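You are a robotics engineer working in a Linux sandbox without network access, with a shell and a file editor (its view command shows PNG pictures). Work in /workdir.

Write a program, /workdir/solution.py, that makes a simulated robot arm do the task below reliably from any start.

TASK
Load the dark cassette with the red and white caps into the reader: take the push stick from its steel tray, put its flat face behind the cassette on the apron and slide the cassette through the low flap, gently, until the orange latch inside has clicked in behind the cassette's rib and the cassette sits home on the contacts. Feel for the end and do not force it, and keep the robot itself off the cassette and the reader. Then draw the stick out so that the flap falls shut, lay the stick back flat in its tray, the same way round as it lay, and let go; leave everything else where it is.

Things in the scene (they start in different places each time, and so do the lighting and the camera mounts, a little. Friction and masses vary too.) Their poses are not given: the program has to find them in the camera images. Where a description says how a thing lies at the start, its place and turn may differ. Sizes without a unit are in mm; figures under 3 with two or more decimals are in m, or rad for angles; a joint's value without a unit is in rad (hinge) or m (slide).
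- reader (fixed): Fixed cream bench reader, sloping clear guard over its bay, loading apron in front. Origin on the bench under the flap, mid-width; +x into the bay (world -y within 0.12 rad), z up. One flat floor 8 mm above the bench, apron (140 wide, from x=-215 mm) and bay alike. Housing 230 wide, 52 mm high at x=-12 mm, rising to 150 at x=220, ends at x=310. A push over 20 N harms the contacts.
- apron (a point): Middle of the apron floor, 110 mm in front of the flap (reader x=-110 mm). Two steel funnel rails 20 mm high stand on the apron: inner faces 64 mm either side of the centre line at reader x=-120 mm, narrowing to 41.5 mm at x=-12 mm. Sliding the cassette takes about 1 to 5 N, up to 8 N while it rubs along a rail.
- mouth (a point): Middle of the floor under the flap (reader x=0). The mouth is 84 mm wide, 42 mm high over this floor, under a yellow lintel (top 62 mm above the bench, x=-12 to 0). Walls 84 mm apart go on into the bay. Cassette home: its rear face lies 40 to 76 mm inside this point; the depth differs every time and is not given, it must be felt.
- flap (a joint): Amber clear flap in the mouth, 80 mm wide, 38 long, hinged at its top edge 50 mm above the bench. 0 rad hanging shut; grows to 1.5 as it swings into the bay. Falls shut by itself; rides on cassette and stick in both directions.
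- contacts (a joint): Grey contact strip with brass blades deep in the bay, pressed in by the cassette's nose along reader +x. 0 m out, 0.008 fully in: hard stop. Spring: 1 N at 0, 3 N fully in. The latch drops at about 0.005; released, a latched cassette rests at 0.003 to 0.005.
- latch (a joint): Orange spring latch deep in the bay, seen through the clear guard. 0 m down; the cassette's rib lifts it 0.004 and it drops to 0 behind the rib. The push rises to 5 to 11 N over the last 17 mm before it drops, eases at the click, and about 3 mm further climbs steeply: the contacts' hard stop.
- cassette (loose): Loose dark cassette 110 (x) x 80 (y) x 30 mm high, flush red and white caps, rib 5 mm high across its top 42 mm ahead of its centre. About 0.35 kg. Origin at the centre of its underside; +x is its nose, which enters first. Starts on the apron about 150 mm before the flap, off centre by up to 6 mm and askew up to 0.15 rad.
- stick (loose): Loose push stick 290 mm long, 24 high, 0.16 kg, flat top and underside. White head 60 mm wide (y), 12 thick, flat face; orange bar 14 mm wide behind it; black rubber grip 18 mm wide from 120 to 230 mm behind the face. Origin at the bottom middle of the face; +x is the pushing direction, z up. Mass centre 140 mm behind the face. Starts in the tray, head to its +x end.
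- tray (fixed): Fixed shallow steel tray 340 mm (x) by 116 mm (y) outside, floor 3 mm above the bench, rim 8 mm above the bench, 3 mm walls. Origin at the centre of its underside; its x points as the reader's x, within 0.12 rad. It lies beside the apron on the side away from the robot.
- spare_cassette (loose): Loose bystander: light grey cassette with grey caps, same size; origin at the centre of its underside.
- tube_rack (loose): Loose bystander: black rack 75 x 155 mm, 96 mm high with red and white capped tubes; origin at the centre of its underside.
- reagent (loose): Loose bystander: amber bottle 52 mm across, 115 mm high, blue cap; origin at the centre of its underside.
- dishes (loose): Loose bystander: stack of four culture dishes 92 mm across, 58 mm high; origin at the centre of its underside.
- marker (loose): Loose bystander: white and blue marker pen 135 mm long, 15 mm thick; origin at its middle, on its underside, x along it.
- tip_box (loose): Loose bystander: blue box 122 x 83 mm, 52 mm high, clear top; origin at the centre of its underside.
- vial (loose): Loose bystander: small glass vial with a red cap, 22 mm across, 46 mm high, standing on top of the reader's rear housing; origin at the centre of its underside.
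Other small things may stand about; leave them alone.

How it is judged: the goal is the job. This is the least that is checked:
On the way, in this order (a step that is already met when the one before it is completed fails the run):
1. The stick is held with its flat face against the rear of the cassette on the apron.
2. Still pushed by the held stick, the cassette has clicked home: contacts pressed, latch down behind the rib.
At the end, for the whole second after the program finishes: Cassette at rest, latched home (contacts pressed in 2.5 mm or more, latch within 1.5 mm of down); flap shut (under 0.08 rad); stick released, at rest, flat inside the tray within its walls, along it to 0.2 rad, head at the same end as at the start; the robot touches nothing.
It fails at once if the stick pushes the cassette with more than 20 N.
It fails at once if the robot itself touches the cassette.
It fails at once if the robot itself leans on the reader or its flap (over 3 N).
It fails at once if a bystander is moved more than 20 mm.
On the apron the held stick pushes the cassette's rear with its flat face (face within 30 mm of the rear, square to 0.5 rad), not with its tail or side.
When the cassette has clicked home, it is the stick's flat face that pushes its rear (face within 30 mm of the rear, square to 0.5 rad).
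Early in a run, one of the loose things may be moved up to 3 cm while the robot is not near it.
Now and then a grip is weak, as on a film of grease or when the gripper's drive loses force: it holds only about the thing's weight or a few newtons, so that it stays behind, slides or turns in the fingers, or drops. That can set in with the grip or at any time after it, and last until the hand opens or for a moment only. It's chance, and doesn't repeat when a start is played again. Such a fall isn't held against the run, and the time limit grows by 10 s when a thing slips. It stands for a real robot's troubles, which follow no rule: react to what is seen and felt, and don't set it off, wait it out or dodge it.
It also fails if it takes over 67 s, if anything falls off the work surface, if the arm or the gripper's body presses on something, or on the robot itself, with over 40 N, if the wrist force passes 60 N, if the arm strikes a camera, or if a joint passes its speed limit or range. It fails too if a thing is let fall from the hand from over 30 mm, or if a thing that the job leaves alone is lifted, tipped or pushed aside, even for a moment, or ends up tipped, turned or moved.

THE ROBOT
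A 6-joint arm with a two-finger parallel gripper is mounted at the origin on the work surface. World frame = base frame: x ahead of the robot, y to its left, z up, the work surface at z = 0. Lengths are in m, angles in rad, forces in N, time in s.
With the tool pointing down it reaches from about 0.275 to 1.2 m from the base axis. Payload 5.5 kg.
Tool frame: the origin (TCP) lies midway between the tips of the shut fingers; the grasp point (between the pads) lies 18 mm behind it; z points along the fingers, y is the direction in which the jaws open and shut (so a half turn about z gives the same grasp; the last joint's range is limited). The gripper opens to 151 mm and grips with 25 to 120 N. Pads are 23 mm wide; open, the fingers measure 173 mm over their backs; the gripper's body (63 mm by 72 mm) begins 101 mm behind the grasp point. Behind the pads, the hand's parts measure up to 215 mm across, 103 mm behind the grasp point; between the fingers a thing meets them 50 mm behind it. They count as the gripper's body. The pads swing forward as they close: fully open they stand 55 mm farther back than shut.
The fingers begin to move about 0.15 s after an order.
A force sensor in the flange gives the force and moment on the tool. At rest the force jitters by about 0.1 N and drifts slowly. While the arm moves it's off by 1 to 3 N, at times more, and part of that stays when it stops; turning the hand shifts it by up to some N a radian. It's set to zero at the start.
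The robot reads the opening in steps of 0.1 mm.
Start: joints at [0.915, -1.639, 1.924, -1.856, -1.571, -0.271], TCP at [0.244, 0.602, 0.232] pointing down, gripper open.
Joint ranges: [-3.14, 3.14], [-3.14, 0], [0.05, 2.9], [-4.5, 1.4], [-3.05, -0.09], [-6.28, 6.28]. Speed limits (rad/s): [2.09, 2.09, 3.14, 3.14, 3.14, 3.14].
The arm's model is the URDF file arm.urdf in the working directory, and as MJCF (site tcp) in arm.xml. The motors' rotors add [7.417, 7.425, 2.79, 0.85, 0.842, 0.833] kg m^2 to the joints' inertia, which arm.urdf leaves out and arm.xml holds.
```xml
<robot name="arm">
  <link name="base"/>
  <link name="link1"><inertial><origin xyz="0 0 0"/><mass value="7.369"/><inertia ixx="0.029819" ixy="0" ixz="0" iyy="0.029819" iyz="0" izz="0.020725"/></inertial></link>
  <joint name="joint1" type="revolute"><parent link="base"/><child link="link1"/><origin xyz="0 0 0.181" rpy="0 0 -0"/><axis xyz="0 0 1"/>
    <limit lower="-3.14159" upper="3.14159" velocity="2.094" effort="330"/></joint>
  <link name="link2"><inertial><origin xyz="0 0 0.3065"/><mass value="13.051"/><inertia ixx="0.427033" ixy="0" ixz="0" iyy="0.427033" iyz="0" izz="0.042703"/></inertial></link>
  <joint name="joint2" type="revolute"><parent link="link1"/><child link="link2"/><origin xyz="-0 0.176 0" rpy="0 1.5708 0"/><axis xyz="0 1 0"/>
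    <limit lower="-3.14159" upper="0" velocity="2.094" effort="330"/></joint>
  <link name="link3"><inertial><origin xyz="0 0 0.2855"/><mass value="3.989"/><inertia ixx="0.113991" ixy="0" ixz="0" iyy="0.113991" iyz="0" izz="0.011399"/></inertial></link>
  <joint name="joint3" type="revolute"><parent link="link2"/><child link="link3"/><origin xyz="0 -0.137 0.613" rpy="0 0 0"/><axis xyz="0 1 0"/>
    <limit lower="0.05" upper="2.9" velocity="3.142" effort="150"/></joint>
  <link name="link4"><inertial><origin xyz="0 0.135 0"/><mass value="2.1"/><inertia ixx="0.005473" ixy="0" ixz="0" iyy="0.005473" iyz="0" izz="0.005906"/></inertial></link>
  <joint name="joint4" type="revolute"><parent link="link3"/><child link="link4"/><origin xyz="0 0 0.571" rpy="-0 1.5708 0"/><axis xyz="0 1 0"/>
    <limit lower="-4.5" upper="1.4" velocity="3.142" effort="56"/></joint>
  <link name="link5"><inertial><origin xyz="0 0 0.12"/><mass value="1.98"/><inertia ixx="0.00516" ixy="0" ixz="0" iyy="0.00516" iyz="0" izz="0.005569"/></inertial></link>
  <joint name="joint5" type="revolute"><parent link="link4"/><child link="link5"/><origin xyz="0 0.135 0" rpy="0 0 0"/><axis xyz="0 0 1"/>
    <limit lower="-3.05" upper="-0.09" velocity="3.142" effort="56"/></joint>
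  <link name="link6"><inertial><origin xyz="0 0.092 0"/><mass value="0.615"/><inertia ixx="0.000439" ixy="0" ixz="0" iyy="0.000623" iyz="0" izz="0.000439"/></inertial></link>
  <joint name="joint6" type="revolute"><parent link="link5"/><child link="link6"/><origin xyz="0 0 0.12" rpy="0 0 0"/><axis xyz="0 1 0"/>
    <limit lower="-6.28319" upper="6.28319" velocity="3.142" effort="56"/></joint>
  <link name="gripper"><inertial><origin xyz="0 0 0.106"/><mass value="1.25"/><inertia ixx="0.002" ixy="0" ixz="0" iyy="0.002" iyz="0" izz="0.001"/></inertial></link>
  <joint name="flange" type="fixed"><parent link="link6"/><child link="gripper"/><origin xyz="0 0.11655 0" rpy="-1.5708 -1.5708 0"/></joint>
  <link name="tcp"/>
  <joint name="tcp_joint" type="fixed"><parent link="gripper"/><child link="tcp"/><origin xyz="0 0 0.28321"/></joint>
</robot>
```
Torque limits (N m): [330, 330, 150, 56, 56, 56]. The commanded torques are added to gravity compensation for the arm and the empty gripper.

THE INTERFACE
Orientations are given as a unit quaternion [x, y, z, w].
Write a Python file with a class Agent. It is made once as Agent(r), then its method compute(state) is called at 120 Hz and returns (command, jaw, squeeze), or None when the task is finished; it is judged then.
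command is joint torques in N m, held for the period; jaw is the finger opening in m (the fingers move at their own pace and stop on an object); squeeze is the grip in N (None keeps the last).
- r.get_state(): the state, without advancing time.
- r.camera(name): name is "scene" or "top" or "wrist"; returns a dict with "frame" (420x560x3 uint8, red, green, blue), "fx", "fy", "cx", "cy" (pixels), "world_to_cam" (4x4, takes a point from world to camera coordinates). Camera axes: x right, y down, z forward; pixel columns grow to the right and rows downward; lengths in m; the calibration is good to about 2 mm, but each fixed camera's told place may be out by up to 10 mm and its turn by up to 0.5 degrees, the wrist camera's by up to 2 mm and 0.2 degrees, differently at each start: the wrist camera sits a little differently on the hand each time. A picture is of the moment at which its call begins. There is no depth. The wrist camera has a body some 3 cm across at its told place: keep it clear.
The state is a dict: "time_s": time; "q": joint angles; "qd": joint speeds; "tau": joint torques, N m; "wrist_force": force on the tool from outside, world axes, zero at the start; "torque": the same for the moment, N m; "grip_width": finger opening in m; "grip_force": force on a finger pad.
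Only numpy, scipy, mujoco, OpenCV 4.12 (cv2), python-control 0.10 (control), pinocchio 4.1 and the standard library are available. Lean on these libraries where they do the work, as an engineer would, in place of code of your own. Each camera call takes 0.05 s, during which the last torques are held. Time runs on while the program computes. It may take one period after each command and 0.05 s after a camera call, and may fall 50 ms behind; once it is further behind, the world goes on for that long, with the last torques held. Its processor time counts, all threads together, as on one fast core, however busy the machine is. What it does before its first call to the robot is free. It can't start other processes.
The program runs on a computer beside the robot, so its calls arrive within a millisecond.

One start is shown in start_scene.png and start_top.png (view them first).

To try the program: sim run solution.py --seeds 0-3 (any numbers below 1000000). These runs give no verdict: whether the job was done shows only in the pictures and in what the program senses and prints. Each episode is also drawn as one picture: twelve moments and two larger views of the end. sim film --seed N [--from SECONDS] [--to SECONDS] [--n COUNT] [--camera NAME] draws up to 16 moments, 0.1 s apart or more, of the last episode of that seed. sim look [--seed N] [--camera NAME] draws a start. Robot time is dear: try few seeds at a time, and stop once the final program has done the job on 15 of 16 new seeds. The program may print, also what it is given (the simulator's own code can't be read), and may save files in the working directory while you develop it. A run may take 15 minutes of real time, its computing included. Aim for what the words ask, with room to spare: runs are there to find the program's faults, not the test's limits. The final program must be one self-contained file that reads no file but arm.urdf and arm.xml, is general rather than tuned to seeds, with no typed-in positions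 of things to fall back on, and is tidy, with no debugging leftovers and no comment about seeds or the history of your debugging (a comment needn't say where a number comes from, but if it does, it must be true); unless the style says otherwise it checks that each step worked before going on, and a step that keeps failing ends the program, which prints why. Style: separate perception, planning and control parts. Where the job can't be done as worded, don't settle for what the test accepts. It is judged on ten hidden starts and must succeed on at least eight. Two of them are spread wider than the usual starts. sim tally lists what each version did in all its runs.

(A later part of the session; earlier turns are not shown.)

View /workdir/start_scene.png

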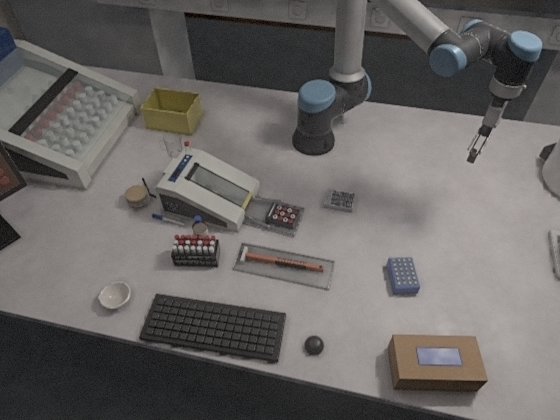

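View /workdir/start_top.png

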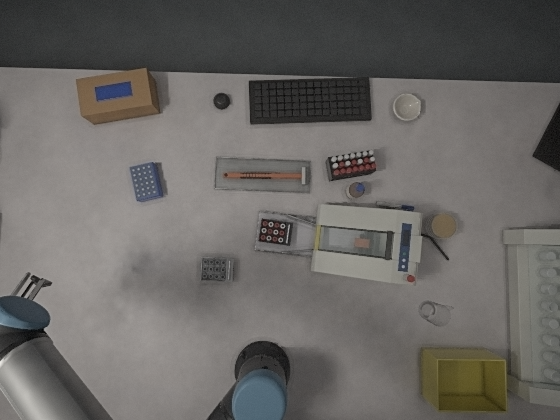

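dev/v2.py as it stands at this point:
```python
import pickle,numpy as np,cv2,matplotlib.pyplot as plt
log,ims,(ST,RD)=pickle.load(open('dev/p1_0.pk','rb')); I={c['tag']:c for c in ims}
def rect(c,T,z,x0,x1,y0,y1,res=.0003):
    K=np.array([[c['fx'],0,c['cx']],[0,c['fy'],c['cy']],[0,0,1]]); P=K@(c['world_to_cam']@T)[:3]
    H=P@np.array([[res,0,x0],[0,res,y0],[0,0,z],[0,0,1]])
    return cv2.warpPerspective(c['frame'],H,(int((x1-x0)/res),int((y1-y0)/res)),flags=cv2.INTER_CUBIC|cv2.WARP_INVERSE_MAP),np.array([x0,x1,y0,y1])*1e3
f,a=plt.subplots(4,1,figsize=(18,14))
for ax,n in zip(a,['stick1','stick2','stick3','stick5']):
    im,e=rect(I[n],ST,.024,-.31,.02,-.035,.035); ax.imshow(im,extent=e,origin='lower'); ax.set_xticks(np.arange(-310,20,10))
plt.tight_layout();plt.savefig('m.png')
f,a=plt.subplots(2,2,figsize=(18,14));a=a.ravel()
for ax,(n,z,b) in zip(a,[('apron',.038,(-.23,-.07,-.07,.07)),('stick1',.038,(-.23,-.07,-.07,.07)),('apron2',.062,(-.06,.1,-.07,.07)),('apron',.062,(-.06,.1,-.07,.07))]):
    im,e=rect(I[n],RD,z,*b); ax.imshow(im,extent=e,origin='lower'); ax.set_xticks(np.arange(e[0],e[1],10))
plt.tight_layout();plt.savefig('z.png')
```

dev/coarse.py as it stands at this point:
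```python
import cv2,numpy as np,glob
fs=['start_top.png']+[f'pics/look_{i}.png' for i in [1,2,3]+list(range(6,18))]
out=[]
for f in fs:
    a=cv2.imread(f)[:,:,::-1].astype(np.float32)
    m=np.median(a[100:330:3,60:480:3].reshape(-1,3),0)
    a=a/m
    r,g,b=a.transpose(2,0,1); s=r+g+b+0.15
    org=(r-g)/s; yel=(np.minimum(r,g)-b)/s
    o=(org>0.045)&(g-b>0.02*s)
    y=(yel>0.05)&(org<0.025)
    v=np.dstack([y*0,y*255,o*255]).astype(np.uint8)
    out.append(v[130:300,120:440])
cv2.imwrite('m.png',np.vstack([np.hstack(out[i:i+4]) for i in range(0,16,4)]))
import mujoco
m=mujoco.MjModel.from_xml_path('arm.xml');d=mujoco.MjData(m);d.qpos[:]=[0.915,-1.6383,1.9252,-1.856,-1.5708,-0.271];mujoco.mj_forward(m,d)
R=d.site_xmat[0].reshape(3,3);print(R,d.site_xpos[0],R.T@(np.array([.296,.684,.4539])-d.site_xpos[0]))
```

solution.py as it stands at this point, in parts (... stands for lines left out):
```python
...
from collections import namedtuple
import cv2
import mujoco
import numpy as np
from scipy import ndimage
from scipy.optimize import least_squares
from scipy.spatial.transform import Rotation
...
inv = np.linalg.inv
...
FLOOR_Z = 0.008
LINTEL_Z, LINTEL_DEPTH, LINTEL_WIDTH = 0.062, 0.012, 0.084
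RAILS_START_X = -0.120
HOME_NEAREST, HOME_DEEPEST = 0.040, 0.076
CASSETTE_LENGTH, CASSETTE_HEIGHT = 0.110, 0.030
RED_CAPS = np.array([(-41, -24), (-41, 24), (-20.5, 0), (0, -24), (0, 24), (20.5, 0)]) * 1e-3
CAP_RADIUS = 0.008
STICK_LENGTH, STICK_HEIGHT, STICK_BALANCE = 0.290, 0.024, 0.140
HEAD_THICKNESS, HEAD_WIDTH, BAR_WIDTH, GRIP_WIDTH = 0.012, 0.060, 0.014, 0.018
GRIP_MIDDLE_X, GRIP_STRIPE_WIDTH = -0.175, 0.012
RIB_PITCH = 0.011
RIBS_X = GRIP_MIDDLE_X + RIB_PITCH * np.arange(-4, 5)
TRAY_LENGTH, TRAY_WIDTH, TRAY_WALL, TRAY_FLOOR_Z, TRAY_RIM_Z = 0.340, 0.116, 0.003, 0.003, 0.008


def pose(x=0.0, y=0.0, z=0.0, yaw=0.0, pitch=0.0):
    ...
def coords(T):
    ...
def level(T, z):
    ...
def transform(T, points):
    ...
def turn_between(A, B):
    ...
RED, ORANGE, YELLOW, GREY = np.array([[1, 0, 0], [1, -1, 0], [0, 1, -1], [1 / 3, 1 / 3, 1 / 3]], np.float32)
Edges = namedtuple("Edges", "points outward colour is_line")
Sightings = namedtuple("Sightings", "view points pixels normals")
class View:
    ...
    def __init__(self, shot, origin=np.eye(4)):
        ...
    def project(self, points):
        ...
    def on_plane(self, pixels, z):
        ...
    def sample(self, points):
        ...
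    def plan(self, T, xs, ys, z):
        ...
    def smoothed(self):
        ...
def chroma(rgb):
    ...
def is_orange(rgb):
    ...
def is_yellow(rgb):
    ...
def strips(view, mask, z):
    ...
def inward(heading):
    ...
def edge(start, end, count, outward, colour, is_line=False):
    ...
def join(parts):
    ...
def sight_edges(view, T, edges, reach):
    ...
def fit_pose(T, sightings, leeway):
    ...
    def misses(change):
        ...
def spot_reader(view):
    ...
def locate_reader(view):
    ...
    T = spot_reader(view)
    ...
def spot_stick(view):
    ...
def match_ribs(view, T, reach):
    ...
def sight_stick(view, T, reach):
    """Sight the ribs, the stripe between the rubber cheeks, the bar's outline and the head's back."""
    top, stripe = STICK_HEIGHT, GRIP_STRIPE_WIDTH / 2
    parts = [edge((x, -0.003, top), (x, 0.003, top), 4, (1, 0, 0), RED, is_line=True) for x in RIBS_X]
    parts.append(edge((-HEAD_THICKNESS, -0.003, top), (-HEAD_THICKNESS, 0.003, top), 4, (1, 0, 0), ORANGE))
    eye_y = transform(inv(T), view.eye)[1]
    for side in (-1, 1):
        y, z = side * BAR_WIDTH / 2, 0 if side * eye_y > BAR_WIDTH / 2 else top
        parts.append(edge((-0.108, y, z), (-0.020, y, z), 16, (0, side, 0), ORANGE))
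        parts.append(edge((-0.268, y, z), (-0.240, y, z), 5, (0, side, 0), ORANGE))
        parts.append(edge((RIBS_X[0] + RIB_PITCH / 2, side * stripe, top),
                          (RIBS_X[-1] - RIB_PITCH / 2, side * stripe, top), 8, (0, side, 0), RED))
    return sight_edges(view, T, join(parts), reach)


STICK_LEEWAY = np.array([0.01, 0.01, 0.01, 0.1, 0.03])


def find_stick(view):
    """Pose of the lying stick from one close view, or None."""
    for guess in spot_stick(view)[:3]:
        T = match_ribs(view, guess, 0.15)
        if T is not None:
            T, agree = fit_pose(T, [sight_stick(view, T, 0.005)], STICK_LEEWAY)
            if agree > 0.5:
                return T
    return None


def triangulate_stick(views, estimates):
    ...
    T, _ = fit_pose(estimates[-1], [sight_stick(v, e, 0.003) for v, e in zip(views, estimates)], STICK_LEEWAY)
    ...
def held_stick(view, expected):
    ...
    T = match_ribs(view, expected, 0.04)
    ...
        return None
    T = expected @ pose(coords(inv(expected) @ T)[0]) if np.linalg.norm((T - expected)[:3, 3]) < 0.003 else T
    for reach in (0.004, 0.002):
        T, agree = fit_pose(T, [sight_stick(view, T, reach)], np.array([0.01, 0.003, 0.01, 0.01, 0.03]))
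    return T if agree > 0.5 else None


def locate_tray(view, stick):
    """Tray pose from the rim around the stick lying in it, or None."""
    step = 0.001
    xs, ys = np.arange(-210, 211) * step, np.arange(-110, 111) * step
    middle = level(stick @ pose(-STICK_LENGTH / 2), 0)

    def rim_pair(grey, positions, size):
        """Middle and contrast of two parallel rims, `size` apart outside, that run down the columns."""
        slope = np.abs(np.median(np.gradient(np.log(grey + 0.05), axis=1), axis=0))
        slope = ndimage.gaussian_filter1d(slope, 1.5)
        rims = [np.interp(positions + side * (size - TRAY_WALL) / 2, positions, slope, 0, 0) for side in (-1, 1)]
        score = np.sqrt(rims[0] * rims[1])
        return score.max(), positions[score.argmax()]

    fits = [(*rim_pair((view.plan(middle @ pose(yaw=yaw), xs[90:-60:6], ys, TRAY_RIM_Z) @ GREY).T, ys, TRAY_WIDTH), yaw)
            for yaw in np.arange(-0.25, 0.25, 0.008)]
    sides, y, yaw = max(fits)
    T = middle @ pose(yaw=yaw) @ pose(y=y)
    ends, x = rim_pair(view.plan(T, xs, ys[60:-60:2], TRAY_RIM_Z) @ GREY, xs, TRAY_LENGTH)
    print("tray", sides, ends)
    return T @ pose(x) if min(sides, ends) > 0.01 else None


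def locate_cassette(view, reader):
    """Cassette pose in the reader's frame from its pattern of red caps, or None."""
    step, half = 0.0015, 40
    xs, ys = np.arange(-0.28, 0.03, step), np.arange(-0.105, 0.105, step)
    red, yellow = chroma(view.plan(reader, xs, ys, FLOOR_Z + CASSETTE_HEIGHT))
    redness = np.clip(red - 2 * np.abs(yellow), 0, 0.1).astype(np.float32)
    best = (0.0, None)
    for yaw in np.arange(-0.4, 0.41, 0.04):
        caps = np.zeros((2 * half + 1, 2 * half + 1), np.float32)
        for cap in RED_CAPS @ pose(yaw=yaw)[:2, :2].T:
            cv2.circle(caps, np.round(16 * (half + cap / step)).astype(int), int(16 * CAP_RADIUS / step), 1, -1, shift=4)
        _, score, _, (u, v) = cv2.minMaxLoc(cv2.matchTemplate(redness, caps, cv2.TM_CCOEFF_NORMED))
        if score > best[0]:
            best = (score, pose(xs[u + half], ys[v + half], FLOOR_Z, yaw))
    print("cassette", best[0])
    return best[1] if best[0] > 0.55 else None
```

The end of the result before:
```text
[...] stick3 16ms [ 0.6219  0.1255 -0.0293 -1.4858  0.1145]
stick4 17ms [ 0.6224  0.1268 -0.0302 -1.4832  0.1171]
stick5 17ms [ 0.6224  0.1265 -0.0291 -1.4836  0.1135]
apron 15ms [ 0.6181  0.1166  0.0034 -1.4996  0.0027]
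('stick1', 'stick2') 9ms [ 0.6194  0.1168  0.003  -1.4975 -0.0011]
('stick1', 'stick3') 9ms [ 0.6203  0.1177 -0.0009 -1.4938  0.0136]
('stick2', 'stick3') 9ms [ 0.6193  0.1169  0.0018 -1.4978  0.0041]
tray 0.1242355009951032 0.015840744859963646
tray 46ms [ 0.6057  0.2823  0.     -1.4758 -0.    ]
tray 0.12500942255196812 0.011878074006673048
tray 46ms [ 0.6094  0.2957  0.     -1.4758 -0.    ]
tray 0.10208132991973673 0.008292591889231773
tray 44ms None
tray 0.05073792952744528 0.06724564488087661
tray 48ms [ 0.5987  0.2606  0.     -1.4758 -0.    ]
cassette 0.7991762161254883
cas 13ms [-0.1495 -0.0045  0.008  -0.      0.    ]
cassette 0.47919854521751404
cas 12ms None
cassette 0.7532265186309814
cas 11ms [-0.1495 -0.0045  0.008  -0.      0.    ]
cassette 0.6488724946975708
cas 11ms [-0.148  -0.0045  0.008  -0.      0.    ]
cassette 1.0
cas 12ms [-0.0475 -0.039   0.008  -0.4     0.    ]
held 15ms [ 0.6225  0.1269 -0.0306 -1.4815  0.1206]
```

```bash
cd /workdir; cat > dev/t2.py <<'E'
import sys,pickle,time;sys.path.insert(0,'.')
from solution import *
import matplotlib.pyplot as plt
log,ims,(ST,RD)=pickle.load(open('dev/p1_0.pk','rb')); I={c['tag']:c for c in ims}
S=pose(0.6194,0.1168,0.003,-1.4975)
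f,a=plt.subplots(4,3,figsize=(18,13))
for i,k in enumerate(['stick1','stick2','stick3','stick5']):
    v=View(I[k]); s=sight_stick(v,S,.003)
    P=transform(inv(S),np.array([v.on_plane(p[None],q[2]+.003)[0] for p,q in zip(s.pixels,s.points)]))
    d=(P-s.points)*1e3; side=abs(s.points[:,1])>.005
    a[i,0].scatter(s.points[side,0],d[side,1],c=np.where(s.points[side,1]>0,'r','b'));a[i,0].set_title(k+str(transform(inv(S),v.eye).round(3)));a[i,0].grid()
    a[i,1].plot(s.points[~side,0],d[~side,0],'o')
    ys=np.arange(-.015,.015,.0001); p=v.plan(S,np.arange(-.09,-.04,.001),ys,.024).mean(1); a[i,2].plot(ys*1e3,p[:,0],'r',ys*1e3,p[:,1],'g',ys*1e3,p[:,2],'b',ys*1e3,p[:,0]-p[:,1],'k');a[i,2].grid()
plt.tight_layout();plt.savefig('z.png')
E
python3 dev/t2.py
```

View /workdir/z.png

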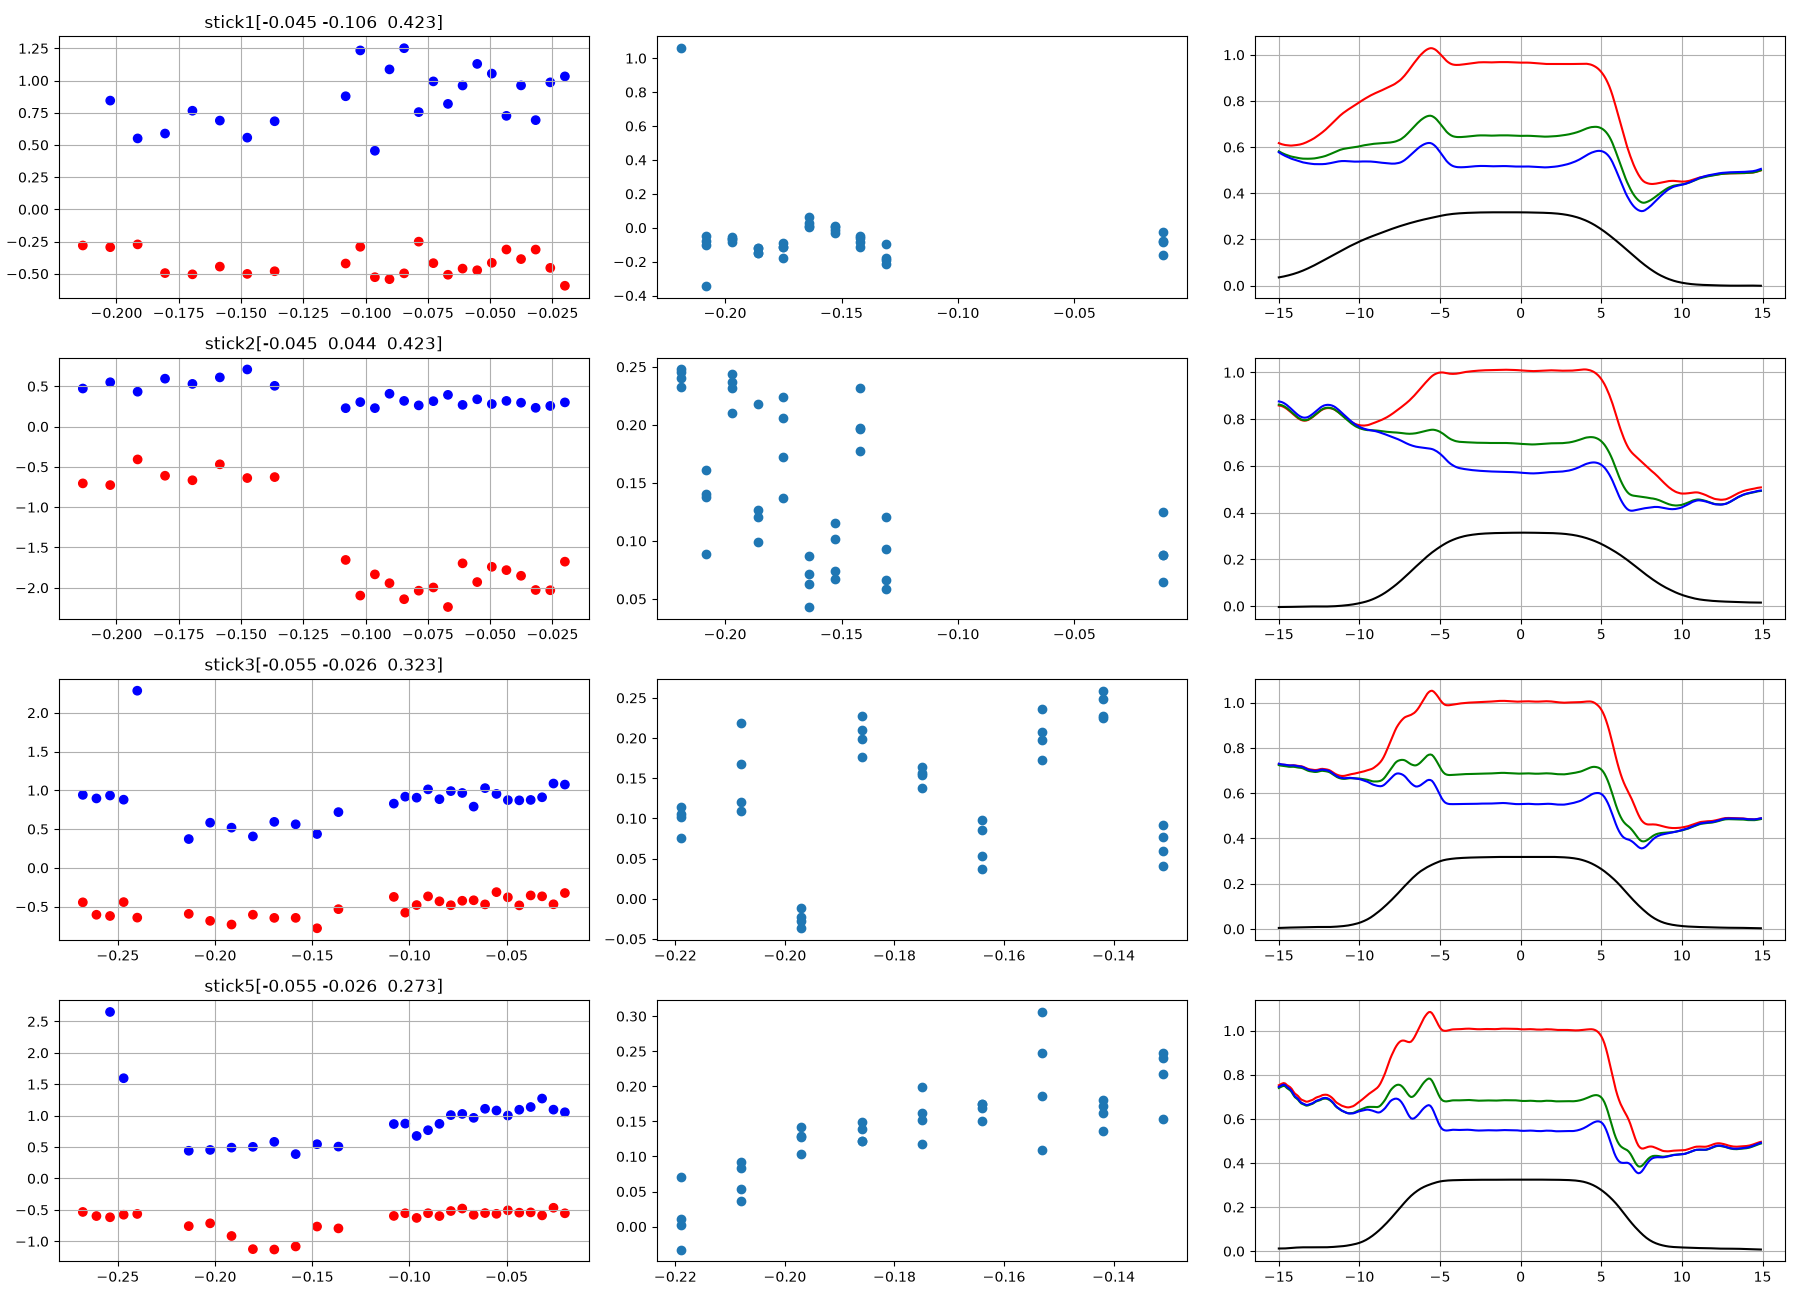

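```bash
cd /workdir; python3 - <<'E'
s=open('solution.py').read()
def rep(a,b):
    global s
    assert s.count(a)==1,a
    s=s.replace(a,b)
rep("HEAD_THICKNESS, HEAD_WIDTH, BAR_WIDTH, GRIP_WIDTH = 0.012, 0.060, 0.014, 0.018\nGRIP_MIDDLE_X, GRIP_STRIPE_WIDTH = -0.175, 0.012",
    "HEAD_THICKNESS, HEAD_WIDTH, GRIP_WIDTH = 0.012, 0.060, 0.018\nBAR_TOP_WIDTH, GRIP_STRIPE_WIDTH, GRIP_MIDDLE_X = 0.013, 0.011, -0.175")
a=s.index("    eye_y = transform"); b=s.index("def find_stick")
s=s[:a]+'''    for side in (-1, 1):
        parts.append(edge((RIBS_X[0] + RIB_PITCH / 2, side * stripe, top),
                          (RIBS_X[-1] - RIB_PITCH / 2, side * stripe, top), 8, (0, side, 0), RED))
    far = -1 if transform(inv(T), view.eye)[1] > 0 else 1
    y = far * BAR_TOP_WIDTH / 2
    parts.append(edge((-0.108, y, top), (-0.020, y, top), 20, (0, far, 0), ORANGE))
    parts.append(edge((-0.268, y, top), (-0.240, y, top), 6, (0, far, 0), ORANGE))
    return sight_edges(view, T, join(parts), reach)


'''+s[b:]
rep("the bar's outline","the bar's far edge")
a=s.index("def find_stick"); b=s.index("def locate_tray")
s=s[:a]+'''def track_stick(view, guess, reach):
    """Pose of the stick near `guess` from one close view, or None. One view cannot tell its pitch."""
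    T = match_ribs(view, guess, reach)
    if T is None:
        return None
    for across in (0.005, 0.003):
        T, agree = fit_pose(T, [sight_stick(view, T, across)], np.array([0.01, 0.01, 0.01, 0.1, 0]))
    return T if agree > 0.5 else None


def find_stick(view):
    """Pose of the stick wherever it lies in a close view, or None."""
    found = (track_stick(view, guess, 0.15) for guess in spot_stick(view)[:3])
    return next((T for T in found if T is not None), None)


def triangulate_stick(views, estimates):
    """Stick pose, with its pitch, that suits views from either side; None if they disagree."""
    leeway = np.array([0.01, 0.01, 0.01, 0.1, 0.1])
    T, _ = fit_pose(estimates[-1], [sight_stick(v, e, 0.004) for v, e in zip(views, estimates)], leeway)
    T, agree = fit_pose(T, [sight_stick(v, T, 0.003) for v in views], leeway)
    return T if agree > 0.75 else None


'''+s[b:]
a=s.index("def locate_tray"); b=s.index("def locate_cassette")
s=s[:a]+'''def locate_tray(view, stick):
    """Tray pose from the rim around the stick lying in it, or None."""
    xs, ys = np.arange(-0.22, 0.22, 0.002), np.arange(-0.11, 0.11, 0.002)
    middle = level(stick @ pose(-STICK_LENGTH / 2), 0)

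    def rim_pair(rgb, positions, size):
        """Contrast and middle of two parallel rims, `size` apart outside, that run down the columns."""
        slope = np.abs(np.gradient(np.log(rgb @ GREY + 0.05), axis=1).mean(axis=0))
        slope = ndimage.gaussian_filter1d(slope, 1)
        rims = [np.interp(positions + side * (size - TRAY_WALL) / 2, positions, slope, 0, 0) for side in (-1, 1)]
        score = np.sqrt(rims[0] * rims[1]) * (np.abs(positions) < 0.04)
        return score.max(), positions[score.argmax()]

    lengthwise, crosswise = np.linspace(-0.13, 0.11, 40), np.linspace(-0.05, 0.05, 30)
    sides, y, yaw = max((*rim_pair(view.plan(middle @ pose(yaw=yaw), lengthwise, ys, TRAY_RIM_Z).swapaxes(0, 1),
                                   ys, TRAY_WIDTH), yaw) for yaw in np.arange(-0.25, 0.25, 0.01))
    T = middle @ pose(yaw=yaw) @ pose(y=y)
    ends, x = rim_pair(view.plan(T, xs, crosswise, TRAY_RIM_Z), xs, TRAY_LENGTH)
    return T @ pose(x) if min(sides, ends) > 0.015 else None


'''+s[b:]
rep('''    redness = np.clip(red - 2 * np.abs(yellow), 0, 0.1).astype(np.float32)
''','''    redness = np.clip((red - 2 * np.abs(yellow)) / 0.06, 0, 1).astype(np.float32)
''')
rep('''        _, score, _, (u, v) = cv2.minMaxLoc(cv2.matchTemplate(redness, caps, cv2.TM_CCOEFF_NORMED))''',
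'''        _, score, _, (u, v) = cv2.minMaxLoc(cv2.matchTemplate(redness, caps / caps.sum(), cv2.TM_CCOEFF))''')
rep('''    print("cassette", best[0])
    return best[1] if best[0] > 0.55 else None''','''    return best[1] if best[0] > 0.3 else None''')
s+='''

# -------------------------------------------------------------------- planning

DOWN = np.diag([1.0, -1.0, -1.0, 1.0])  # fingers down, the wrist camera towards +x
LOWEST_TIPS_Z = 0.011  # clears the apron floor and the tray's rim
LANE_Z = FLOOR_Z + 0.005  # underside of the stick while it pushes
CARRY_Z = 0.065  # underside of the stick in transit
SIDE_LANE_Y = 0.125  # line beside the apron, on the tray's side
CORNER_YAW = 0.25  # swings the tail into the free strip behind the apron
STANDOFF = 0.018
WITHDRAWN_X = RAILS_START_X - 0.02


def over(T, x, y, z):
    """Hand pose at height z over the point (x, y) of the frame T."""
    return level(T, z) @ pose(x, y) @ DOWN


def reader_viewpoint(reader):
    return over(reader, -0.10, 0.018, 0.15)


def stick_viewpoint(stick, side):
    return over(stick, -0.135, 0.018 + side * 0.07, 0.22)


def grasp_pose(stick):
    """Hand pose that takes the stick by the rubber at its point of balance."""
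    underside = transform(stick, (-STICK_BALANCE, 0, 0))[2]
    return stick @ pose(-STICK_BALANCE, 0, max(0.005, LOWEST_TIPS_Z - underside)) @ DOWN


def rear_of(cassette):
    return coords(cassette @ pose(-CASSETTE_LENGTH / 2))


def in_lane(stick, cassette):
    """Whether the stick, in the reader's frame, already lies low and in line behind the cassette."""
    x, y, z, yaw, _ = coords(stick)
    lined_up = x > rear_of(cassette)[0] - 0.04 and abs(y) < 0.025 and abs(yaw) < 0.2
    return lined_up and z < LANE_Z + 0.006


def route_to_cassette(cassette):
    """Stick poses in the reader's frame that lead around the cassette's corner and down behind it."""
    x, y = rear_of(cassette)[0] - STANDOFF, cassette[1, 3]
    return [pose(x, y + 0.085, CARRY_Z, CORNER_YAW), pose(x, y, CARRY_Z), pose(x, y, LANE_Z)]


def push_lane(start):
    """Stick pose in the reader's frame as a function of x: from `start`, easing onto the centre line."""
    x0, y0, _, yaw0, _ = coords(start)

    def lane(x):
        left = 1 - ease((x - x0 - STANDOFF) / 0.08)
        return pose(x, left * y0, LANE_Z, left * yaw0)
    return lane


def resting_pose(tray):
    return tray @ pose(STICK_LENGTH / 2, 0, TRAY_FLOOR_Z)


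def lies_in_tray(stick, tray):
    corners = [(0, -HEAD_WIDTH / 2, 0), (0, HEAD_WIDTH / 2, 0), (-STICK_LENGTH, 0, 0)]
    x, y, z = transform(inv(tray) @ stick, corners).T
    return (np.abs(x).max() < TRAY_LENGTH / 2 - TRAY_WALL and np.abs(y).max() < TRAY_WIDTH / 2 - TRAY_WALL
            and np.abs(z - TRAY_FLOOR_Z).max() < 0.008 and abs(coords(inv(tray) @ stick)[3]) < 0.12)


def ease(u):
    """Minimum-jerk progress from 0 to 1."""
    u = min(max(u, 0.0), 1.0)
    return u ** 3 * (10 - 15 * u + 6 * u * u)


def straight(A, B, speed, acceleration):
    """Smooth straight path from A to B as a function of time, and its duration."""
    shift, turn = B[:3, 3] - A[:3, 3], turn_between(A, B)
    distance, angle = np.linalg.norm(shift), np.linalg.norm(turn)
    duration = max(0.25, 1.875 * distance / speed, np.sqrt(5.8 * distance / acceleration),
                   1.875 * angle / 2.0, np.sqrt(5.8 * angle / 3.0))

    def path(t):
        u = ease(t / duration)
        T = np.eye(4)
        T[:3, :3], T[:3, 3] = cv2.Rodrigues(u * turn)[0] @ A[:3, :3], A[:3, 3] + u * shift
        return T
    return path, duration


# --------------------------------------------------------------------- control

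PERIOD = 1 / 120


class Motion:
    """Progress along a path of hand poses, at a rate that follows `wanted_rate` with a short lag."""

    def __init__(self, path, progress=0.0, rate=0.0):
        self.path, self.progress, self.rate, self.wanted_rate = path, progress, rate, rate
        self.lag = 0.1

    def ahead(self, dt):
        surplus = (self.rate - self.wanted_rate) * self.lag * (1 - np.exp(-dt / self.lag))
        return self.progress + self.wanted_rate * dt + surplus

    def advance(self, dt):
        self.progress = self.ahead(dt)
        self.rate = self.wanted_rate + (self.rate - self.wanted_rate) * np.exp(-dt / self.lag)


class Arm:
    """Computed-torque tracking, and an observer of the outside force on the hand.

    The observer uses the joint torques, because the flange sensor's offset wanders as the arm moves.
    """
    BANDWIDTH, INTEGRAL_RATE, FORCE_LAG = 30.0, 6.0, 0.02
    JOINT_DAMPING = np.array([5.0, 4.8, 1.9, 0.6, 0.6, 0.55])

    def __init__(self):
        self.model = mujoco.MjModel.from_xml_path("arm.xml")
        self.model.opt.gravity[:] = 0
        self.model.opt.disableflags |= mujoco.mjtDisableBit.mjDSBL_CONSTRAINT
        self.data = mujoco.MjData(self.model)
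        self.state = self.hand = self.target = self.motion = self.q_target = None
        self.torque, self.integral = np.zeros(6), np.zeros(6)
        self.force, self.quick_force = np.zeros(3), np.zeros(3)
        self.jaw, self.squeeze = 0.15, 60.0

    @property
    def time(self):
        return self.state["time_s"]

    def kinematics(self, q):
        self.data.qpos[:] = q
        mujoco.mj_kinematics(self.model, self.data)
        mujoco.mj_comPos(self.model, self.data)
        T, J, tcp = np.eye(4), np.zeros((6, 6)), self.data.site("tcp")
        T[:3, :3], T[:3, 3] = tcp.xmat.reshape(3, 3), tcp.xpos
        mujoco.mj_jacSite(self.model, self.data, J[:3], J[3:], tcp.id)
        return T, J

    def joints_for(self, goal, q):
        for _ in range(2):
            T, J = self.kinematics(q)
            q = q + np.linalg.solve(J, np.r_[goal[:3, 3] - T[:3, 3], turn_between(T, goal)])
        return q

    def dynamics(self, q, qd, qdd):
        self.data.qpos[:], self.data.qvel[:], self.data.qacc[:] = q, qd, qdd
        mujoco.mj_inverse(self.model, self.data)
        return self.data.qfrc_inverse + self.JOINT_DAMPING * qd

    def sense(self, state):
        last = self.state
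        if last is not None and state["time_s"] <= last["time_s"]:
            return
        self.state = state
        self.hand, J = self.kinematics(state["q"])
        if last is None:
            start = self.target = self.hand
            self.motion, self.q_target = Motion(lambda _: start), state["q"]
            return
        dt = state["time_s"] - last["time_s"]
        self.motion.advance(dt)
        self.target = self.motion.path(self.motion.progress)
        needed = self.dynamics((state["q"] + last["q"]) / 2, (state["qd"] + last["qd"]) / 2,
                               (state["qd"] - last["qd"]) / dt)
        blend = 1 - np.exp(-dt / self.FORCE_LAG)
        self.quick_force += blend * (np.linalg.solve(J.T, needed - self.torque)[:3] - self.quick_force)
        self.force += blend * (self.quick_force - self.force)

    def command(self):
        q, qd, w = self.state["q"], self.state["qd"], self.BANDWIDTH
        now = self.q_target = self.joints_for(self.target, self.q_target)
        before, after = (self.joints_for(self.motion.path(self.motion.ahead(dt)), now) for dt in (-PERIOD, PERIOD))
        speed, acceleration = (after - before) / (2 * PERIOD), (after - 2 * now + before) / PERIOD ** 2
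        self.integral = np.clip(self.integral + self.INTEGRAL_RATE * PERIOD * (now - q), -0.02, 0.02)
        self.torque = self.dynamics(q, qd, acceleration + w * w * (now - q + self.integral) + 1.8 * w * (speed - qd))
        return self.torque, self.jaw, self.squeeze


# ------------------------------------------------------------------------- job

class Retry(Exception):
    """A step went wrong in a way that letting go and looking again may mend."""


class GiveUp(Exception):
    """The job cannot go on."""


class Job:
    """The steps, as generators that yield once per control period."""
    ATTEMPTS = 7
    JAW_OPEN, FIRM_GRIP, LIGHT_GRIP = 0.042, 70.0, 25.0
    SLIP, GLANCE_INTERVAL = 0.003, 0.4
    BUMP_FORCE, TOUCH_FORCE, PUSH_LIMIT = 14.0, 2.5, 13.0

    def __init__(self, robot, arm):
        self.robot, self.arm = robot, arm
        self.reader = self.tray = self.cassette = self.stick = None
        self.hold = None  # the stick in the hand's frame while it is held
        self.hold_seen, self.glanced_at = None, 0.0
        self.loaded = False

    def run(self):
        try:
            yield from self.survey()
            for _ in range(self.ATTEMPTS):
                try:
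                    yield from self.work()
                    self.say("done: cassette latched, stick back in its tray")
                    return
                except Retry as trouble:
                    self.say(f"{trouble}; starting afresh from where the stick lies")
                    yield from self.recover()
            raise GiveUp(f"still not done after {self.ATTEMPTS} attempts")
        except (GiveUp, Retry) as reason:
            self.say(f"giving up: {reason}")
            yield from self.halt()

    def work(self):
        yield from self.locate_stick()
        while not (self.loaded and lies_in_tray(self.stick, self.tray)):
            yield from self.pick_up()
            if not self.loaded:
                yield from self.line_up()
                yield from self.push_home()
            yield from self.put_back()
            yield from self.locate_stick()
            if not lies_in_tray(self.stick, self.tray):
                raise Retry("the stick does not lie properly in its tray")

    def say(self, text):
        print(f"{self.arm.time:5.1f} s  {text}")

    # Looking

    def look(self, camera="wrist"):
        return View(self.robot.camera(camera))

    def survey(self):
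        """Find things roughly from above, then the reader exactly with the wrist camera."""
        self.arm.jaw = self.JAW_OPEN
        for _ in range(5):
            view = self.look("top")
            rough_reader, sticks = spot_reader(view), spot_stick(view)
            yield
            if rough_reader is not None:
                sticks = [T for T in sticks if np.linalg.norm((T - rough_reader)[:2, 3]) < 0.4]
                rough_tray = locate_tray(view, sticks[0]) if sticks else None
                if rough_tray is not None:
                    break
            yield from self.wait(0.3)
        else:
            raise GiveUp("the top camera does not show the reader, the stick and its tray")
        for shift in (0, 0.03, -0.03):
            yield from self.move(pose(shift, shift) @ reader_viewpoint(rough_reader), speed=0.7)
            self.reader = locate_reader(self.look())
            if self.reader is not None:
                break
        else:
            raise GiveUp("the wrist camera does not show the reader's lintel")
        top_camera_error = pose(*(self.reader - rough_reader)[:3, 3])
        self.tray, self.stick = top_camera_error @ rough_tray, top_camera_error @ sticks[0]

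    def locate_stick(self):
        """Look at the stick from both sides, trying other likely places if it is not where expected."""
        yield from self.rise(0.13)
        for guess in (self.stick, resting_pose(self.tray), self.reader @ pose(WITHDRAWN_X)):
            views, estimates = [], []
            for side in (-1, 1):
                yield from self.move(stick_viewpoint(guess, side))
                views.append(self.look())
                guess = find_stick(views[-1])
                if guess is None:
                    break
                estimates.append(guess)
            else:
                yield
                stick = triangulate_stick(views, estimates)
                self.stick = guess if stick is None else stick
                if stick is None:
                    raise Retry("two views of the stick disagree")
                return
        raise Retry("the stick is nowhere to be seen")

    def glance(self):
        """Pose of the held stick in the hand's frame as the wrist camera shows it, or None."""
        self.glanced_at = self.arm.time
        return track_stick(View(self.robot.camera("wrist"), self.arm.hand), self.hold_seen, 0.04)

    def check_hold(self, with_camera):
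        if abs(self.arm.state["grip_width"] - GRIP_WIDTH) > 0.003:
            raise Retry("the fingers have lost the stick's grip")
        if with_camera:
            seen = self.glance()
            slip = np.inf if seen is None else np.linalg.norm((seen - self.hold_seen)[:3, 3])
            if slip > self.SLIP:
                raise Retry(f"the stick has slipped in the fingers by {1000 * slip:.0f} mm")

    def glance_due(self):
        return self.arm.time > self.glanced_at + self.GLANCE_INTERVAL

    # Moving

    def wait(self, duration):
        end = self.arm.time + duration
        while self.arm.time < end:
            yield

    def halt(self, lag=0.08):
        motion = self.arm.motion
        motion.wanted_rate, motion.lag = 0.0, lag
        yield from self.wait(5 * lag)

    def move(self, goal, speed=0.5, acceleration=1.5, touch=None):
        """Move the hand straight to `goal`. With `touch`, stop at that change of force and return True."""
        arm = self.arm
        path, duration = straight(arm.target, goal, speed, acceleration)
        arm.motion = Motion(path, rate=1.0)
        unloaded = arm.force.copy()
        while arm.motion.progress < duration:
            yield
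            if touch and np.linalg.norm(arm.force - unloaded) > touch:
                yield from self.halt(0.02)
                return True
            if np.linalg.norm(arm.force) > max(self.BUMP_FORCE, np.linalg.norm(unloaded) + 3):
                yield from self.halt(0.02)
                raise Retry("the hand met something in its way")
            if self.hold is not None:
                self.check_hold(with_camera=not touch and self.glance_due())
        return False

    def rise(self, z):
        if self.arm.target[2, 3] < z:
            yield from self.move(pose(z=z - self.arm.target[2, 3]) @ self.arm.target)

    def carry(self, stick, speed=0.3, touch=None):
        """Move so that the held stick comes to the pose `stick`."""
        return (yield from self.move(stick @ inv(self.hold), speed, 0.8, touch))

    def held(self):
        """Intended pose of the held stick in the reader's frame."""
        return inv(self.reader) @ self.arm.target @ self.hold

    # Handling the stick

    def pick_up(self):
        arm = self.arm
        grasp = grasp_pose(self.stick)
        yield from self.move(pose(z=0.09) @ grasp)
        seen = track_stick(self.look(), self.stick, 0.04)
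        if seen is None or np.abs(coords(inv(self.stick) @ seen)[:2]).max() > 0.005:
            raise Retry("the stick is no longer where it was seen")
        yield from self.move(pose(z=0.012) @ grasp)
        if (yield from self.move(grasp, speed=0.03, touch=self.TOUCH_FORCE)):
            blocked_by = arm.hand[2, 3] - grasp[2, 3]
            yield from self.move(pose(z=0.002) @ arm.hand)
            if blocked_by > 0.005:
                raise Retry("the fingers landed on something")
        arm.jaw, arm.squeeze = 0.0, self.FIRM_GRIP
        yield from self.wait(0.65)
        self.hold = self.hold_seen = inv(arm.hand) @ self.stick
        seen = self.glance()
        if seen is None or np.linalg.norm((seen - self.hold)[:3, 3]) > 0.01:
            raise Retry("the stick is not between the fingers as planned")
        self.hold_seen = seen
        self.check_hold(with_camera=False)

    def release(self):
        self.hold = None
        self.arm.jaw = self.JAW_OPEN
        for _ in range(4):
            yield from self.wait(0.4)
            if self.arm.state["grip_width"] > self.JAW_OPEN - 0.005:
                return
        raise GiveUp("the fingers do not open")

    def recover(self):
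        """Stop; if the stick is still in the fingers, lower it until it lies on something; let go."""
        arm, hold = self.arm, self.hold
        self.hold = None
        yield from self.halt()
        if hold is None:
            return
        self.stick = arm.hand @ hold
        if arm.state["grip_width"] > 0.008:
            arm.squeeze = self.LIGHT_GRIP
            over_apron = abs(coords(inv(self.reader) @ arm.hand)[1]) < 0.1
            drop = arm.target[2, 3] - LOWEST_TIPS_Z - (0.002 if over_apron else 0)
            yield from self.move(pose(z=-max(drop, 0)) @ arm.target, speed=0.07, touch=7.0)
        yield from self.release()

    # Loading

    def line_up(self):
        """Bring the face of the held stick just behind the cassette."""
        x, y, _, yaw, _ = coords(self.held())
        if self.cassette is not None and in_lane(self.held(), self.cassette):
            yield from self.carry(self.reader @ pose(x - 0.005, y, LANE_Z, yaw), speed=0.05)
            yield from self.carry(self.reader @ pose(x - 0.010, y if x < RAILS_START_X else 0, LANE_Z), speed=0.05)
            return
        yield from self.carry(self.reader @ pose(x, y, CARRY_Z, yaw))
        for y in (SIDE_LANE_Y, SIDE_LANE_Y - 0.02, SIDE_LANE_Y - 0.04):
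            yield from self.carry(self.reader @ pose(-0.075, y, CARRY_Z))
            self.cassette = locate_cassette(self.look(), self.reader)
            if self.cassette is not None:
                break
        else:
            raise Retry("the cassette is not to be seen on the apron")
        *overhead, behind = route_to_cassette(self.cassette)
        for waypoint in overhead:
            yield from self.carry(self.reader @ waypoint)
        if (yield from self.carry(self.reader @ behind, speed=0.08, touch=4.0)):
            raise Retry("the stick came down on something behind the cassette")
        self.check_hold(with_camera=True)

    def push_home(self):
        arm, reader, unhold = self.arm, self.reader, inv(self.hold)
        lane = push_lane(self.held())
        motion = arm.motion = Motion(lambda x: reader @ lane(x) @ unhold, self.held()[0, 3])
        while True:
            yield
            depth = (inv(reader) @ arm.hand @ self.hold)[0, 3]
            push = -arm.force @ reader[:3, 0]
            motion.wanted_rate = 0.035 if depth < 0.012 else 0.009
            if push > 12 or depth > 0.088:
                break
            self.check_hold(with_camera=self.glance_due() and (depth < 0.012 or push < 4))
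        yield from self.halt(0.02)
        yield from self.wait(0.3)
        self.say(f"home {depth} {push}")
        self.loaded = True

    def put_back(self):
        """Draw the stick out of the reader, carry it to the tray and lay it down."""
        x, y, _, yaw, _ = coords(self.held())
        if abs(y) < 0.07:
            if x > WITHDRAWN_X and self.held()[2, 3] < LANE_Z + 0.006:
                yield from self.carry(self.reader @ pose(x - 0.008, y, LANE_Z, yaw), speed=0.04)
                x, y, yaw = WITHDRAWN_X, 0, 0
                yield from self.carry(self.reader @ pose(x, y, LANE_Z), speed=0.17)
            yield from self.carry(self.reader @ pose(x, y, CARRY_Z, yaw))
            yield from self.carry(self.reader @ pose(WITHDRAWN_X, 0.105, CARRY_Z, CORNER_YAW))
        else:
            yield from self.carry(self.reader @ pose(x, y, CARRY_Z, yaw))
        rest = resting_pose(self.tray)
        yield from self.carry(level(rest, CARRY_Z))
        yield from self.carry(pose(z=0.009) @ rest, speed=0.15)
        self.check_hold(with_camera=True)
        yield from self.carry(pose(z=-0.004) @ rest, speed=0.02, touch=self.TOUCH_FORCE)
        self.stick = rest
        yield from self.release()


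class Agent:
    def __init__(self, r):
        self.robot, self.arm = r, Arm()
        self.steps = Job(r, self.arm).run()

    def compute(self, state):
        self.arm.sense(state)
        try:
            next(self.steps)
        except StopIteration:
            return None
        self.arm.sense(self.robot.get_state())  # looking takes time
        return self.arm.command()
'''
open('solution.py','w').write(s)
E
cat > dev/t1.py <<'E'
import sys,pickle,time;sys.path.insert(0,'.')
from solution import *
np.set_printoptions(precision=4,suppress=True)
log,ims,(ST,RD)=pickle.load(open('dev/p1_0.pk','rb')); I={c['tag']:c for c in ims}
def tm(n,f,*a):
    t=time.process_time();r=f(*a);print(n,'%.0fms'%((time.process_time()-t)*1e3),coords(r) if isinstance(r,np.ndarray) else '' if r is not None else None);return r
V={k:View(c) for k,c in I.items()}
R=tm('reader',locate_reader,V['apron2'])
E={k:tm(k,find_stick,V[k]) for k in ['stick1','stick2','stick3','stick4','stick5','apron']}
for p in [('stick1','stick2')]: S=tm(p,triangulate_stick,[V[k] for k in p],[E[k] for k in p])
for k in ['stick1','stick2','apron','apron2','top']: tm('cas',locate_cassette,V[k],R)
tm('held',track_stick,V['stick5'],S,.04)
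out=[]
for f in ['start_top.png']+[f'pics/look_{i}.png' for i in [1,2,3]+list(range(6,18))]:
    c=dict(I['top']); im=cv2.imread(f); c['frame']=im[:,:,::-1]; v=View(c); r=spot_reader(v); s=spot_stick(v); t=locate_tray(v,s[0]); print(len(s),coords(inv(r)@t),coords(inv(resting_pose(t))@s[0]))
    im=cv2.resize(im,None,fx=2,fy=2,interpolation=cv2.INTER_CUBIC)
    for p in v.project(transform(t,[(a*.17,b*.058,.008) for a in(-1,1) for b in(-1,1)])).tolist()+v.project(transform(r,[(0,b*.042,.062) for b in(-1,1)])).tolist(): cv2.circle(im,(int(p[0]*2+1),int(p[1]*2+1)),2,(0,0,255),-1)
    out.append(im[280:540,260:700])
cv2.imwrite('m.png',np.vstack([np.hstack(out[i:i+4]) for i in range(0,16,4)]))
E
python3 dev/t1.py
cat > dev/hook.py <<'E'

import pickle as _pk, os as _os, time as _tm
class _Robot:
    def __init__(s,r,a): s.r=r; s.a=a
    def get_state(s): return s.r.get_state()
    def camera(s,n):
        c=s.r.camera(n); s.a.ims.append(dict(c,name=n,t=s.a.arm.time,hand=s.a.arm.hand.copy())); return c
class Agent(Agent):
    def __init__(s,r):
        s.ims=[];s.log=[];s.gl=[]; s.robot=_Robot(r,s); s.arm=Arm(); s.job=Job(s.robot,s.arm); s.steps=s.job.run()
        g=s.job.glance
        def glance():
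            T=g(); s.gl.append(np.r_[s.arm.time,coords(inv(s.job.hold_seen)@T) if T is not None else [np.nan]*5]); return T
        s.job.glance=glance
    def compute(s,st):
        o=super().compute(st); a=s.arm; j=s.job
        R=j.reader if j.reader is not None else np.eye(4)
        face=coords(inv(R)@a.hand@j.hold) if j.hold is not None else [np.nan]*5
        s.log.append(np.r_[a.time,face,a.force@R[:3,:3],a.state['wrist_force']@R[:3,:3],a.state['grip_width'],a.state['grip_force'],(a.hand-a.target)[:3,3],a.quick_force@R[:3,:3]])
        if o is None:
            n='dev/r_%03d.pk'%len([f for f in _os.listdir('dev') if f.startswith('r_')]) if 0 else 'dev/r_%d.pk'%int(_tm.time()*10%1e7)
            _pk.dump(dict(log=np.array(s.log),ims=s.ims,gl=np.array(s.gl),reader=j.reader,tray=j.tray,cas=j.cassette,stick=j.stick),open(n,'wb'))
            print(n,'cassette',None if j.cassette is None else coords(j.cassette).round(3),'stick in tray',None if j.tray is None else coords(inv(resting_pose(j.tray))@j.stick).round(4))
        return o
E
cat > dev/go.sh <<'E'
cd /workdir; cat solution.py dev/hook.py $2 > logged.py; sim run logged.py --seeds $1
E
```

View /workdir/m.png

```text
reader 14ms [ 0.4334 -0.0014  0.     -1.463  -0.    ]
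stick1 23ms [ 0.6194  0.1169  0.003  -1.4985 -0.    ]
stick2 22ms [ 0.6191  0.1167  0.0028 -1.4989 -0.    ]
stick3 18ms [ 0.6195  0.1166  0.0031 -1.4964 -0.    ]
stick4 19ms [ 0.6193  0.1164  0.0034 -1.4971 -0.    ]
stick5 18ms [ 0.6193  0.1165  0.0034 -1.497  -0.    ]
apron 18ms [ 0.6183  0.1166  0.0039 -1.4999 -0.    ]
('stick1', 'stick2') 8ms [ 0.6192  0.1166  0.0038 -1.4989 -0.0041]
cas 11ms [-0.1495 -0.006   0.008  -0.      0.    ]
cas 9ms [-0.148  -0.0015  0.008   0.04    0.    ]
cas 10ms [-0.148  -0.0045  0.008  -0.      0.    ]
cas 10ms [-0.148  -0.0045  0.008  -0.      0.    ]
cas 11ms [-0.16  -0.009  0.008 -0.     0.   ]
held 11ms [ 0.6192  0.1162  0.0046 -1.4976 -0.0041]
1 [-0.2331  0.1996  0.      0.0863 -0.    ] [ 0.018   0.0009  0.      0.02   -0.    ]
1 [-0.2321  0.1972  0.     -0.0011 -0.    ] [-0.01   -0.0009  0.     -0.02   -0.    ]
1 [-0.2276  0.1988  0.      0.0272 -0.    ] [ 0.0179  0.0017  0.     -0.03   -0.    ]
2 [-0.2249  0.198   0.      0.1284 -0.    ] [-0.0001 -0.0043  0.     -0.03   -0.    ]
1 [-0.2166  0.2034  0.     -0.053  -0.    ] [ 0.012   0.0089  0.      0.02   -0.    ]
1 [-0.2226  0.2097  0.      0.0825 -0.    ] [-0.0043 -0.0027  0.     -0.06   -0.    ]
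1 [-0.2544  0.2085  0.      0.066  -0.    ] [-0.008  -0.0074  0.     -0.01   -0.    ]
1 [-0.2319  0.1903  0.     -0.0103 -0.    ] [ 0.0097  0.0107  0.      0.06   -0.    ]
1 [-0.2444  0.192   0.     -0.0241 -0.    ] [-0.002   0.0054  0.      0.01   -0.    ]
1 [-0.2447  0.2049  0.      0.0719 -0.    ] [-0.004  -0.0006  0.      0.01   -0.    ]
1 [-0.2185  0.2009  0.      0.1114 -0.    ] [-0.0061  0.0038  0.      0.04   -0.    ]
1 [-0.207   0.1928  0.      0.0715 -0.    ] [ 0.004  -0.0026  0.      0.01   -0.    ]
1 [-0.2851  0.1975  0.     -0.0289 -0.    ] [ 0.0399  0.0057  0.     -0.03   -0.    ]
1 [-0.2459  0.1927  0.     -0.0042 -0.    ] [ 0.004 -0.01   0.    -0.    -0.   ]
1 [-0.2079  0.2074  0.     -0.0008 -0.    ] [ 0.0019  0.0078  0.      0.04   -0.    ]
1 [-0.2241  0.2007  0.      0.1146 -0.    ] [ 0.0039 -0.0102  0.      0.04   -0.    ]
```

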